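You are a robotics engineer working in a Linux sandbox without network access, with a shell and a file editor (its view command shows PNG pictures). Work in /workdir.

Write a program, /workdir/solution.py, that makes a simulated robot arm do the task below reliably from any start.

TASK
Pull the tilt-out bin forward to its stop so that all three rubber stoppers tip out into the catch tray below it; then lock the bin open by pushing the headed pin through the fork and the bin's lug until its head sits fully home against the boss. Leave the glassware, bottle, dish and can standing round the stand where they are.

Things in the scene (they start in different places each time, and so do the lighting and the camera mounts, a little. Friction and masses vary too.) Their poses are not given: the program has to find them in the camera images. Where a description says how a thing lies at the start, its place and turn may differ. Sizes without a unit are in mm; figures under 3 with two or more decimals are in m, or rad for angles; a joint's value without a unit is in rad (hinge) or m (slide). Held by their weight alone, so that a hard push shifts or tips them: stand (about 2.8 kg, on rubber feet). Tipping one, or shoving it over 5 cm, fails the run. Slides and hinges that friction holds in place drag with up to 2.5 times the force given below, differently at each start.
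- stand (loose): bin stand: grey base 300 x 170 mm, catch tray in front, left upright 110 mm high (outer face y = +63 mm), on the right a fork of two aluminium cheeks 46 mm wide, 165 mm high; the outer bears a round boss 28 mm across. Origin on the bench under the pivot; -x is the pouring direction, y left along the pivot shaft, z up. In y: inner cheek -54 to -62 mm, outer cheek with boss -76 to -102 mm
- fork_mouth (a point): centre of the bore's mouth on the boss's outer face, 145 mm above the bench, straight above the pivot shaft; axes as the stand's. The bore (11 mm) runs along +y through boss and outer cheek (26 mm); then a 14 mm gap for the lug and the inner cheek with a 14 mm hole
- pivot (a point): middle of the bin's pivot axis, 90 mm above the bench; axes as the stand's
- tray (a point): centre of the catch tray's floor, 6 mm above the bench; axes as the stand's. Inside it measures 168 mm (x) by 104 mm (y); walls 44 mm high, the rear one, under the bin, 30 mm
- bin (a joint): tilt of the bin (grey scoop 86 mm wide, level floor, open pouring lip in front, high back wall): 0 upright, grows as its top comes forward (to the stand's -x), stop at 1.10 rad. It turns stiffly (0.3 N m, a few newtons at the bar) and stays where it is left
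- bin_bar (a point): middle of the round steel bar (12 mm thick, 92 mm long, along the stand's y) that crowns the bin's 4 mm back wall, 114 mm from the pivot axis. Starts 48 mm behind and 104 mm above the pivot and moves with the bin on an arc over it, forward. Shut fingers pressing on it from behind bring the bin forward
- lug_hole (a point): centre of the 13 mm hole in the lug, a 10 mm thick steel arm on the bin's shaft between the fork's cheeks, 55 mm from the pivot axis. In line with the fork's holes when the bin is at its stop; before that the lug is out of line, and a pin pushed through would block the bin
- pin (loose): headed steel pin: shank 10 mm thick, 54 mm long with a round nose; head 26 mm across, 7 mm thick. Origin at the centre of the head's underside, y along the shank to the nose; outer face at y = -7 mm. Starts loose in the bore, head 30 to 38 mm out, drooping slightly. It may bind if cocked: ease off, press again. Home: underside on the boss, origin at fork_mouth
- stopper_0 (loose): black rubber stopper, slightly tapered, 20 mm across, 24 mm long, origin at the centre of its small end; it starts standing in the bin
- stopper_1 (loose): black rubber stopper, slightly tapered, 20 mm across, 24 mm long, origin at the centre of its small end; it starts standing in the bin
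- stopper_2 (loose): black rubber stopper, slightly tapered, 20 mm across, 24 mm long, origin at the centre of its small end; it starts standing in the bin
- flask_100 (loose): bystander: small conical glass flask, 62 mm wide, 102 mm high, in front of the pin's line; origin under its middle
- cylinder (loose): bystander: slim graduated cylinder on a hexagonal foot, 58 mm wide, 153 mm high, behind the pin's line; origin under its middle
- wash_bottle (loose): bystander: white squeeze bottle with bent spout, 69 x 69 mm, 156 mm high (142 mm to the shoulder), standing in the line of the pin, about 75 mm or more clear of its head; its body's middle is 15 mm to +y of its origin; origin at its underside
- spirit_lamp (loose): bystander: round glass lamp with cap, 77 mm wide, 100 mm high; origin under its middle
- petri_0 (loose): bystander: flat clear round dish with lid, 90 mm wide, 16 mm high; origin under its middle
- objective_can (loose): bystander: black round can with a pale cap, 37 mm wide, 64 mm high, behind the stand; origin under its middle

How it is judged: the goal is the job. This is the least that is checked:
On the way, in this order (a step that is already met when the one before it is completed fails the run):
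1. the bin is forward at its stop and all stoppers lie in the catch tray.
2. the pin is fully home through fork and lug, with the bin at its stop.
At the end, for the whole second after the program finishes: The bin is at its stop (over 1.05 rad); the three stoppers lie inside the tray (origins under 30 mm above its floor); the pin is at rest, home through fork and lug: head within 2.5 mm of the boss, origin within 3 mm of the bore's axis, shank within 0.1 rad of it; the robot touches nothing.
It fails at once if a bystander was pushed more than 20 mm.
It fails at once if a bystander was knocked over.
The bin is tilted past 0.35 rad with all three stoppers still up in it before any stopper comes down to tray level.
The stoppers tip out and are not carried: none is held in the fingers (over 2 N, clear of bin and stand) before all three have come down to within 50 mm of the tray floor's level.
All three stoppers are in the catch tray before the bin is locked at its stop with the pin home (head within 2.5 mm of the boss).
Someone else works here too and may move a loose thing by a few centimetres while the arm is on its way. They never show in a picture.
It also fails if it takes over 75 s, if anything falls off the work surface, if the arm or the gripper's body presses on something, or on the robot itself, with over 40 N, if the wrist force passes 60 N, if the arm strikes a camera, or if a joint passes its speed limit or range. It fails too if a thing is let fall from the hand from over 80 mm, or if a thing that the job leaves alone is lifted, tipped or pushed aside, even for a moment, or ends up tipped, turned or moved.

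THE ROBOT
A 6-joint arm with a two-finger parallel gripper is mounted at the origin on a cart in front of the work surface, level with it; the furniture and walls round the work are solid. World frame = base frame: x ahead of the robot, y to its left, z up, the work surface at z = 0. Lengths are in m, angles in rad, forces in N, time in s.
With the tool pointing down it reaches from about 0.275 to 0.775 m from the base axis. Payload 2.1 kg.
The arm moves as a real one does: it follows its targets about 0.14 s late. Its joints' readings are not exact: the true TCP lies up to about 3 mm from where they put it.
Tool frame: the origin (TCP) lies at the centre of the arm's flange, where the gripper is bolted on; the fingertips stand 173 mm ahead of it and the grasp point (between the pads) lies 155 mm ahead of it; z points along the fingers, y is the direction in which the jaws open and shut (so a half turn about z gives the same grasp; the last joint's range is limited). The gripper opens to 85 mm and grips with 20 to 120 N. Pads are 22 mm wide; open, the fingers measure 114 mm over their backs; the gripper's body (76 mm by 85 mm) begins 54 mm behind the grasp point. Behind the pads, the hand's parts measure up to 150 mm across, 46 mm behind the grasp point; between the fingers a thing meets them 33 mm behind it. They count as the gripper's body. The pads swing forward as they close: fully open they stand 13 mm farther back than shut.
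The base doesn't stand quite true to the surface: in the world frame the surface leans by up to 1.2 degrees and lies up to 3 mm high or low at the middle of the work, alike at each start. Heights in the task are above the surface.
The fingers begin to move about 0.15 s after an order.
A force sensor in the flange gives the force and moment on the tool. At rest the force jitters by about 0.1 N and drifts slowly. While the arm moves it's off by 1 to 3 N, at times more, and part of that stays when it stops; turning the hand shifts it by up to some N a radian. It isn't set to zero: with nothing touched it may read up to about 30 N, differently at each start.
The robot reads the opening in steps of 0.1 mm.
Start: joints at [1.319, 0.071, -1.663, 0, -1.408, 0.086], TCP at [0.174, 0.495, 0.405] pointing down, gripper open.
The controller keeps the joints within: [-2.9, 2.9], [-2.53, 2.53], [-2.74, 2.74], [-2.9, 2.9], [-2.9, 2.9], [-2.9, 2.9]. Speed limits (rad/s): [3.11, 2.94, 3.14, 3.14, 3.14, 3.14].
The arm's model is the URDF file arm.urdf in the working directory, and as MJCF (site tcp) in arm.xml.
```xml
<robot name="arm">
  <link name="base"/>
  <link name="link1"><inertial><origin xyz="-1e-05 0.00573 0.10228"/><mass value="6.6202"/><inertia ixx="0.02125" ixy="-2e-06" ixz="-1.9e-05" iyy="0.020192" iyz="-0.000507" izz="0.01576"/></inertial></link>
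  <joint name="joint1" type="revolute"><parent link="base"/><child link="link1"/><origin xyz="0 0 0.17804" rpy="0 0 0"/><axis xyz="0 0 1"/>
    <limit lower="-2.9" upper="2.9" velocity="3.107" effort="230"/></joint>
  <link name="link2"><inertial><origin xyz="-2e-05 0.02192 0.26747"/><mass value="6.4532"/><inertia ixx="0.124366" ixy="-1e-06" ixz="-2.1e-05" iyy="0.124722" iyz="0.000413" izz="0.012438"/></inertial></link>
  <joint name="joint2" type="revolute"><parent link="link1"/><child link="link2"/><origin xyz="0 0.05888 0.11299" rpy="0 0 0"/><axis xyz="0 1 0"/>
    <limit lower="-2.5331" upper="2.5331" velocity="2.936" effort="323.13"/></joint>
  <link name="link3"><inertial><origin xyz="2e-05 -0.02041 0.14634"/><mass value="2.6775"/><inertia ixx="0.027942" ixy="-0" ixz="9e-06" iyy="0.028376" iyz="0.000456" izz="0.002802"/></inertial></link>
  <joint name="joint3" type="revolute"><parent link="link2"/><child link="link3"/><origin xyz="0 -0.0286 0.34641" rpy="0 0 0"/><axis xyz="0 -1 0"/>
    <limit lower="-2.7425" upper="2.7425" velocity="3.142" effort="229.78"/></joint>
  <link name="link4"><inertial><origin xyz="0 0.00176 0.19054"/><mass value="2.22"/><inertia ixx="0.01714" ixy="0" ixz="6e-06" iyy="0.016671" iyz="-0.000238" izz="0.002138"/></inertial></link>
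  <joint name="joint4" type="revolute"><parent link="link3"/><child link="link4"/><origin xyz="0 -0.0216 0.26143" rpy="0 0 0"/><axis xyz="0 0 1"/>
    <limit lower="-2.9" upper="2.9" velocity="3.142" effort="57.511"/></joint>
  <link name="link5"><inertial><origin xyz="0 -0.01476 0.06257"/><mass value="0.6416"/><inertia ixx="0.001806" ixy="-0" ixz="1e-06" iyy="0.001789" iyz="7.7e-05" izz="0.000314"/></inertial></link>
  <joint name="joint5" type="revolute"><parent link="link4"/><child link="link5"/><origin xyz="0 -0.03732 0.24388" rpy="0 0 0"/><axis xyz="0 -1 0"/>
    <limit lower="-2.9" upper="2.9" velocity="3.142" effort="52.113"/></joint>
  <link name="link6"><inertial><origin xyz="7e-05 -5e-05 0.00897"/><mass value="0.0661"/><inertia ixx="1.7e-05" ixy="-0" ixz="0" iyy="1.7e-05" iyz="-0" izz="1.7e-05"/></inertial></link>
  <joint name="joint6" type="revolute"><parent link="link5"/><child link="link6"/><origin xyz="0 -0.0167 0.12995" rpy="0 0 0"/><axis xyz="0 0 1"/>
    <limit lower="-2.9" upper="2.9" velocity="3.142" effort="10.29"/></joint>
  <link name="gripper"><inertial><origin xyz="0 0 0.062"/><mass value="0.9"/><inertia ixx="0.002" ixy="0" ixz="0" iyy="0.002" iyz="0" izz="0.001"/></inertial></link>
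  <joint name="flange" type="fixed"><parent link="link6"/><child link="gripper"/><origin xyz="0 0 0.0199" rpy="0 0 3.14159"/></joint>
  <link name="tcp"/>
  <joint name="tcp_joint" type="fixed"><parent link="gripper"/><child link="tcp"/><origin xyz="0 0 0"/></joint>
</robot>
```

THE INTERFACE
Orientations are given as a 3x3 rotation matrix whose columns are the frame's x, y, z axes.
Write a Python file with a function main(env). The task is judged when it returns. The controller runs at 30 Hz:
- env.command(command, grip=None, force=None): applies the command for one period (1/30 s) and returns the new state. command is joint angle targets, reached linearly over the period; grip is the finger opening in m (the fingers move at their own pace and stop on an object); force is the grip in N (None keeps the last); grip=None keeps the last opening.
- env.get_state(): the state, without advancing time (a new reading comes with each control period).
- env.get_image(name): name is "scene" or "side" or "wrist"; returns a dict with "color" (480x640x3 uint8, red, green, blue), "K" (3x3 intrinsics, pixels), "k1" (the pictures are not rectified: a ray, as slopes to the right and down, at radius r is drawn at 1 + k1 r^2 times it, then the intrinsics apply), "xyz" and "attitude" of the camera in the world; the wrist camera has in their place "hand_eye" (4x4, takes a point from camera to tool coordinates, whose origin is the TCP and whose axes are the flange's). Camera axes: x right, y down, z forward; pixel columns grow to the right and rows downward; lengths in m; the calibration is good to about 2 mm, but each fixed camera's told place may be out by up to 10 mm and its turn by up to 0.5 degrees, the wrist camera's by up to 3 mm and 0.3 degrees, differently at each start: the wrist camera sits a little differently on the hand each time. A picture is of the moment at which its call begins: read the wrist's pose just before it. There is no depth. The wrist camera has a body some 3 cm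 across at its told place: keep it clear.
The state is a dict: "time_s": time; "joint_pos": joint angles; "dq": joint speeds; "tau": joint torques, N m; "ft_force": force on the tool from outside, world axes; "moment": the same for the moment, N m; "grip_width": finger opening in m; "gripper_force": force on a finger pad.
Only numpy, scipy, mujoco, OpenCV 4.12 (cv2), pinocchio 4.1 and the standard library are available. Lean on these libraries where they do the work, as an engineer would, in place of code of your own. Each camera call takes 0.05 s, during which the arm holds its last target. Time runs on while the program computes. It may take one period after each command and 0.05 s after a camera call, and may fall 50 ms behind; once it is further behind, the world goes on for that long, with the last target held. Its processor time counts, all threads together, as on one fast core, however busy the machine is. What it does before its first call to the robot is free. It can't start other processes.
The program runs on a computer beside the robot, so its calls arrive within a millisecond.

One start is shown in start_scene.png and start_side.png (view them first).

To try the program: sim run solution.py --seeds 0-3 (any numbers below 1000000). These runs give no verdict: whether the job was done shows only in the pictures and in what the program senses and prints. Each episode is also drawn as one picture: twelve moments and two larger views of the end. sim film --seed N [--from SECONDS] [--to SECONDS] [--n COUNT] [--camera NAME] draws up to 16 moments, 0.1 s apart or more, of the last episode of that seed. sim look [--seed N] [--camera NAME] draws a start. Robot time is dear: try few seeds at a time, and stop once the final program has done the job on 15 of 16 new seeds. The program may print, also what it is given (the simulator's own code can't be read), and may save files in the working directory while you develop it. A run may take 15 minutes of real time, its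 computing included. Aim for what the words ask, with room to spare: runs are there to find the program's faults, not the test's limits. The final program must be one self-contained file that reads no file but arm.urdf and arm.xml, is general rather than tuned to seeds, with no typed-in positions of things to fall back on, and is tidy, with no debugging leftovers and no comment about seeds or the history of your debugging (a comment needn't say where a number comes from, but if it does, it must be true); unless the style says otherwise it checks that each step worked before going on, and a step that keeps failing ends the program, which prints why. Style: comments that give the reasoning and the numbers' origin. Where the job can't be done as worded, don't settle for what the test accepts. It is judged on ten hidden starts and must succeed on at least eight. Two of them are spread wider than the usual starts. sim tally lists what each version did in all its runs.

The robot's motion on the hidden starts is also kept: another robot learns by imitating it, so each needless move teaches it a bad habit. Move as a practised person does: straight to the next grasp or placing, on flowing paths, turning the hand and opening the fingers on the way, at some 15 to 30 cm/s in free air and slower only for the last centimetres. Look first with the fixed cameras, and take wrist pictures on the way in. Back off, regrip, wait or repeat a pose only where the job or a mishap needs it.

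View /workdir/start_scene.png

View /workdir/start_side.png

```bash
cd /workdir; ls -la; cat arm.xml; sim --help; nproc; python -V
```

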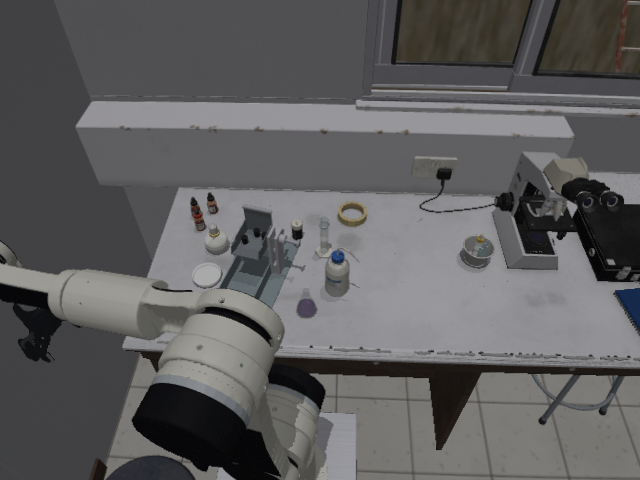

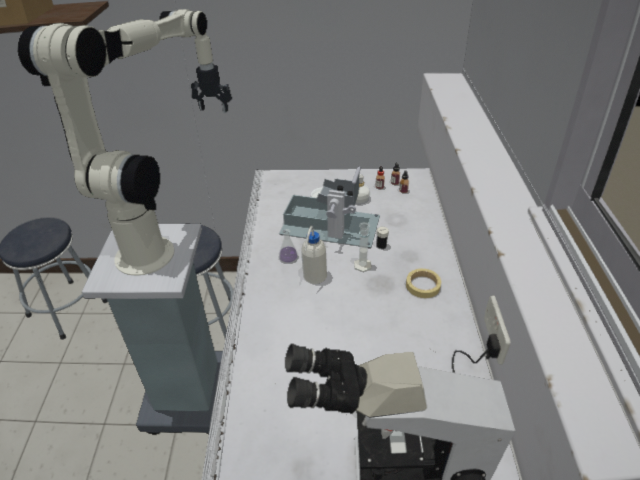

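```text
total 672
drwxr-xr-x  3 agent agent   4096 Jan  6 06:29 .
drwxr-xr-x 23 root  root    4096 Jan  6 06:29 ..
-rw-r--r--  1 agent agent   3033 Jan  1  1970 arm.urdf
-rw-r--r--  1 agent agent   2069 Jan  1  1970 arm.xml
drwxr-xr-x  2 agent agent   4096 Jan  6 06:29 pics
-rw-r--r--  1 agent agent 313617 Jan  1  1970 start_scene.png
-rw-r--r--  1 agent agent 348255 Jan  1  1970 start_side.png
<mujoco model="arm">
  <compiler angle="radian" eulerseq="XYZ"/>
  <worldbody>
    <body name="link1" pos="0 0 0.17804" euler="0 0 0">
      <joint name="joint1" axis="0 0 1" range="-2.9 2.9" armature="7.16"/>
      <inertial pos="-1e-05 0.00573 0.10228" mass="6.6202" fullinertia="0.02125 0.020192 0.01576 -2e-06 -1.9e-05 -0.000507"/>
      <body name="link2" pos="0 0.05888 0.11299" euler="0 0 0">
        <joint name="joint2" axis="0 1 0" range="-2.5331 2.5331" armature="12"/>
        <inertial pos="-2e-05 0.02192 0.26747" mass="6.4532" fullinertia="0.124366 0.124722 0.012438 -1e-06 -2.1e-05 0.000413"/>
        <body name="link3" pos="0 -0.0286 0.34641" euler="0 0 0">
          <joint name="joint3" axis="0 -1 0" range="-2.7425 2.7425" armature="4.16"/>
          <inertial pos="2e-05 -0.02041 0.14634" mass="2.6775" fullinertia="0.027942 0.028376 0.002802 -0 9e-06 0.000456"/>
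          <body name="link4" pos="0 -0.0216 0.26143" euler="0 0 0">
            <joint name="joint4" axis="0 0 1" range="-2.9 2.9" armature="0.275"/>
            <inertial pos="0 0.00176 0.19054" mass="2.22" fullinertia="0.01714 0.016671 0.002138 0 6e-06 -0.000238"/>
            <body name="link5" pos="0 -0.03732 0.24388" euler="0 0 0">
              <joint name="joint5" axis="0 -1 0" range="-2.9 2.9" armature="0.25"/>
              <inertial pos="0 -0.01476 0.06257" mass="0.6416" fullinertia="0.001806 0.001789 0.000314 -0 1e-06 7.7e-05"/>
              <body name="link6" pos="0 -0.0167 0.12995" euler="0 0 0">
                <joint name="joint6" axis="0 0 1" range="-2.9 2.9" armature="0.0277"/>
                <inertial pos="7e-05 -5e-05 0.00897" mass="0.0661" fullinertia="1.7e-05 1.7e-05 1.7e-05 -0 0 -0"/>
                <body name="gripper" pos="0 0 0.0199" euler="0 0 3.14159">
                  <inertial pos="0 0 0.062" mass="0.9" diaginertia="0.002 0.002 0.001"/>
                  <site name="tcp" pos="0 0 0"/>
                </body>
              </body>
            </body>
          </body>
        </body>
      </body>
    </body>
  </worldbody>
</mujoco>usage: sim [-h] {run,look,film,tally} ...

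positional arguments:
  {run,look,film,tally}

options:
  -h, --help            show this help message and exit
4
Python 3.13.15
```

```bash
cd /workdir; for c in run look film tally; do sim $c --help; done; ls pics; sim look --seed 1; sim look --seed 1 --camera wrist; ls pics
python -c "
import cv2
a=cv2.imread('start_scene.png')[180:340,170:390];b=cv2.imread('start_side.png')[150:310,240:460]
cv2.imwrite('/tmp/z.png',cv2.resize(cv2.vconcat([a,b]),None,fx=4.5,fy=4.5,interpolation=cv2.INTER_CUBIC))"
```

View /tmp/z.png

```text
usage: sim run [-h] [--seeds SEEDS] [--film] program

positional arguments:
  program

options:
  -h, --help     show this help message and exit
  --seeds SEEDS
  --film
usage: sim look [-h] [--seed SEED] [--camera CAMERA]

options:
  -h, --help       show this help message and exit
  --seed SEED
  --camera CAMERA
usage: sim film [-h] [--seed SEED] [--from START] [--to STOP] [--n N]
                [--camera CAMERA]

options:
  -h, --help       show this help message and exit
  --seed SEED
  --from START
  --to STOP
  --n N
  --camera CAMERA
usage: sim tally [-h] [program]

positional arguments:
  program

options:
  -h, --help  show this help message and exit
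picture: /workdir/pics/look_1.png
picture: /workdir/pics/look_2.png
look_1.png
look_2.png
```

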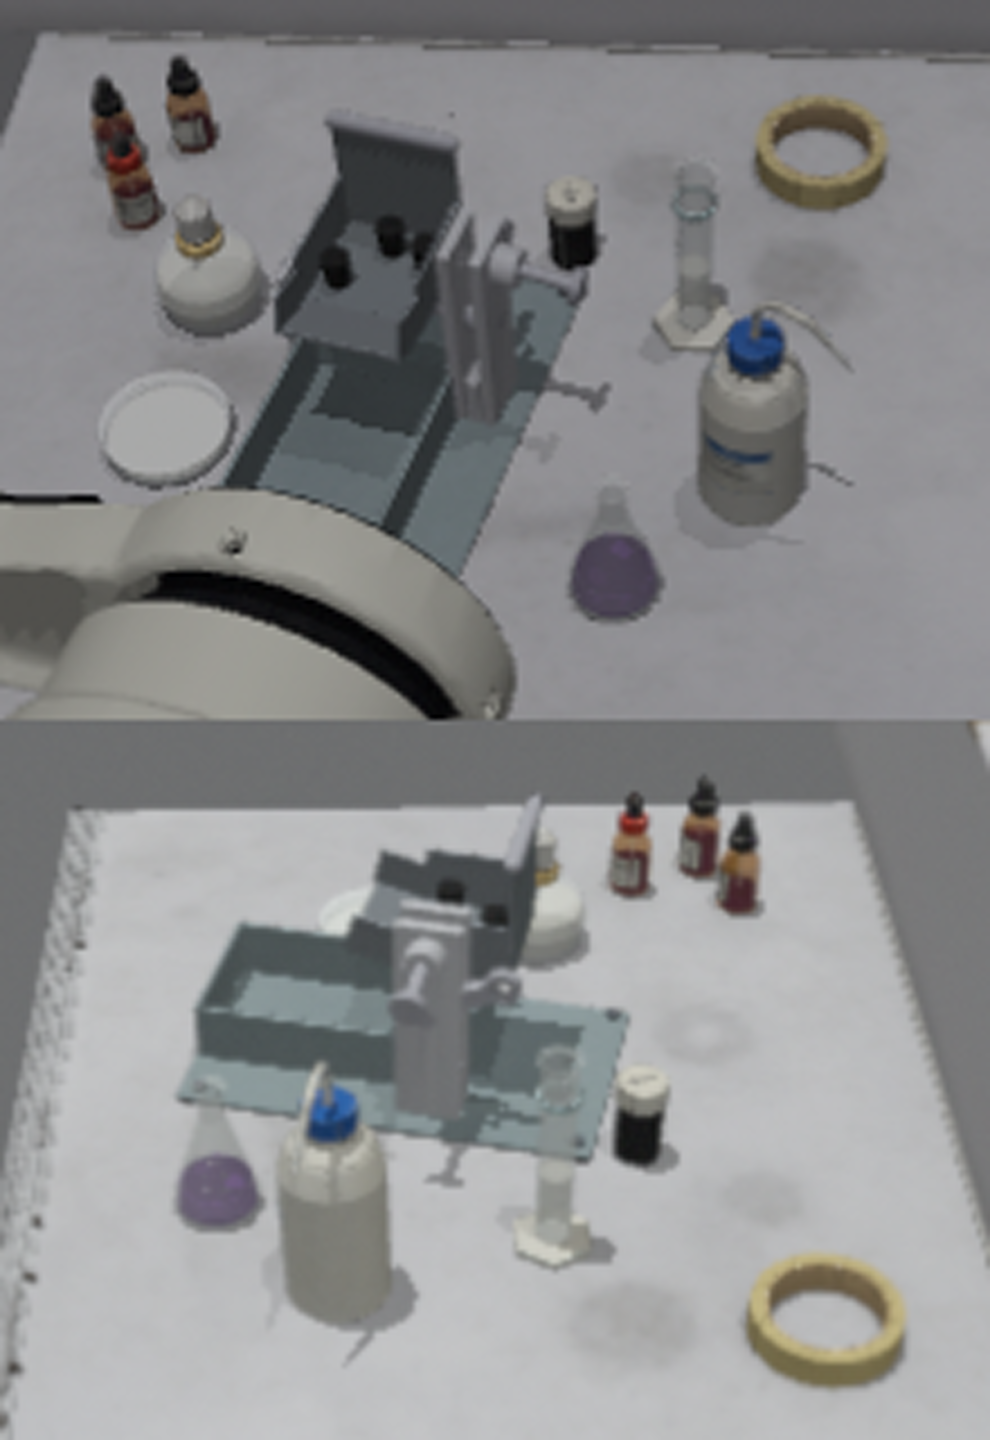

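```bash
cd /workdir; mkdir -p data dev; cat > dev/snap.py <<'E'
import numpy as np, pickle, time, os
def main(env):
    s=env.get_state()
    d={n:env.get_image(n) for n in ("scene","side","wrist")}
    d['state']=s
    k=len([f for f in os.listdir('/workdir/data') if f.startswith('snap')])
    pickle.dump(d,open('/workdir/data/snap%d_%d.pkl'%(k,os.getpid()),'wb'))
    np.set_printoptions(precision=4,suppress=True)
    for n in ("scene","side","wrist"):
        print(n,{k:v for k,v in d[n].items() if k!='color'})
    print(s)
E
time sim run dev/snap.py --seeds 0-1; ls data pics
```

View /workdir/pics/look_1.png

View /workdir/pics/look_2.png

```text
seed 0: ran (1.45 s)
  peaks (forces smoothed over 0.04 s; joint_speed as a share of its limit): {'wrist_N': 0.02, 'joint_speed': 0.0}
  printed:
    scene {'K': array([[491.0113,   0.    , 313.2069],
           [  0.    , 491.0113, 240.6744],
           [  0.    ,   0.    ,   1.    ]]), 'k1': -0.05509441843026909, 'xyz': array([-0.3234, -0.1063,  1.1556]), 'attitude': array([[ 0.0425, -0.756 ,  0.6532],
           [-0.999 , -0.0253,  0.0358],
           [-0.0106, -0.6541, -0.7564]])}
    side {'K': array([[511.149 ,   0.    , 326.7081],
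           [  0.    , 511.149 , 235.3818],
           [  0.    ,   0.    ,   1.    ]]), 'k1': -0.11263152168799445, 'xyz': array([ 0.5775, -1.17  ,  1.0293]), 'attitude': array([[ 0.9991, -0.0415, -0.0033],
           [-0.0234, -0.6241,  0.781 ],
           [-0.0345, -0.7802, -0.6245]])}
    wrist {'K': array([[480.0753,   0.    , 313.5368],
           [  0.    , 480.0753, 242.4697],
           [  0.    ,   0.    ,   1.    ]]), 'k1': -0.07379258669810806, 'hand_eye': array([[ 0.0006, -0.9589, -0.2838,  0.0721],
           [ 1.    ,  0.0007,  0.    ,  0.0225],
           [ 0.0001, -0.2838,  0.9589,  0.0311],
           [ 0.    ,  0.    ,  0.    ,  1.    ]])}
    {'time_s': 0.0, 'joint_pos': array([ 1.3195,  0.0709, -1.6637,  0.0001, -1.4077,  0.0865]), 'dq': array([ 0.0018, -0.001 , -0.0037, -0.0013, -0.0027,  0.0001]), 'tau': array([ -0.3038, -23.5796,  21.4817,  -0.8441,   0.0442,   0.0071]), 'ft_force': array([  4.2599,   8.1119, -13.5826]), 'moment': array([ 0.2036, -0.2496, -0.0844]), 'gripper_force': 0.0, 'grip_width': 0.085436}
seed 1: ran (1.45 s)
  peaks (forces smoothed over 0.04 s; joint_speed as a share of its limit): {'wrist_N': 0.02, 'joint_speed': 0.0}
  printed:
    scene {'K': array([[491.0113,   0.    , 313.2069],
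           [  0.    , 491.0113, 240.6744],
           [  0.    ,   0.    ,   1.    ]]), 'k1': -0.05509441843026909, 'xyz': array([-0.3055, -0.0868,  1.1539]), 'attitude': array([[ 0.0761, -0.7448,  0.6629],
           [-0.9971, -0.0621,  0.0448],
           [ 0.0078, -0.6644, -0.7474]])}
    side {'K': array([[511.149 ,   0.    , 326.7081],
           [  0.    , 511.149 , 235.3818],
           [  0.    ,   0.    ,   1.    ]]), 'k1': -0.11263152168799445, 'xyz': array([ 0.5955, -1.1651,  1.0527]), 'attitude': array([[ 0.9997, -0.0209, -0.0121],
           [-0.0043, -0.6482,  0.7615],
           [-0.0238, -0.7612, -0.6481]])}
    wrist {'K': array([[480.0753,   0.    , 313.5368],
           [  0.    , 480.0753, 242.4697],
           [  0.    ,   0.    ,   1.    ]]), 'k1': -0.07379258669810806, 'hand_eye': array([[ 0.0006, -0.9589, -0.2838,  0.0721],
           [ 1.    ,  0.0007,  0.    ,  0.0225],
           [ 0.0001, -0.2838,  0.9589,  0.0311],
           [ 0.    ,  0.    ,  0.    ,  1.    ]])}
    {'time_s': 0.0, 'joint_pos': array([ 1.3195,  0.0709, -1.6637,  0.0001, -1.4077,  0.0865]), 'dq': array([-0.0006,  0.0007, -0.0031,  0.0001,  0.0039,  0.0031]), 'tau': array([ -0.2999, -23.6026,  21.4903,  -0.8415,   0.0636,   0.0164]), 'ft_force': array([ 1.1871, -7.7873, -3.5039]), 'moment': array([-0.079 ,  0.0335, -0.0892]), 'gripper_force': 0.0, 'grip_width': 0.085436}
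2 run
data:
snap0_941.pkl
snap1_942.pkl

pics:
look_1.png
look_2.png

real	0m18.662s
user	0m0.055s
sys	0m0.012s
```

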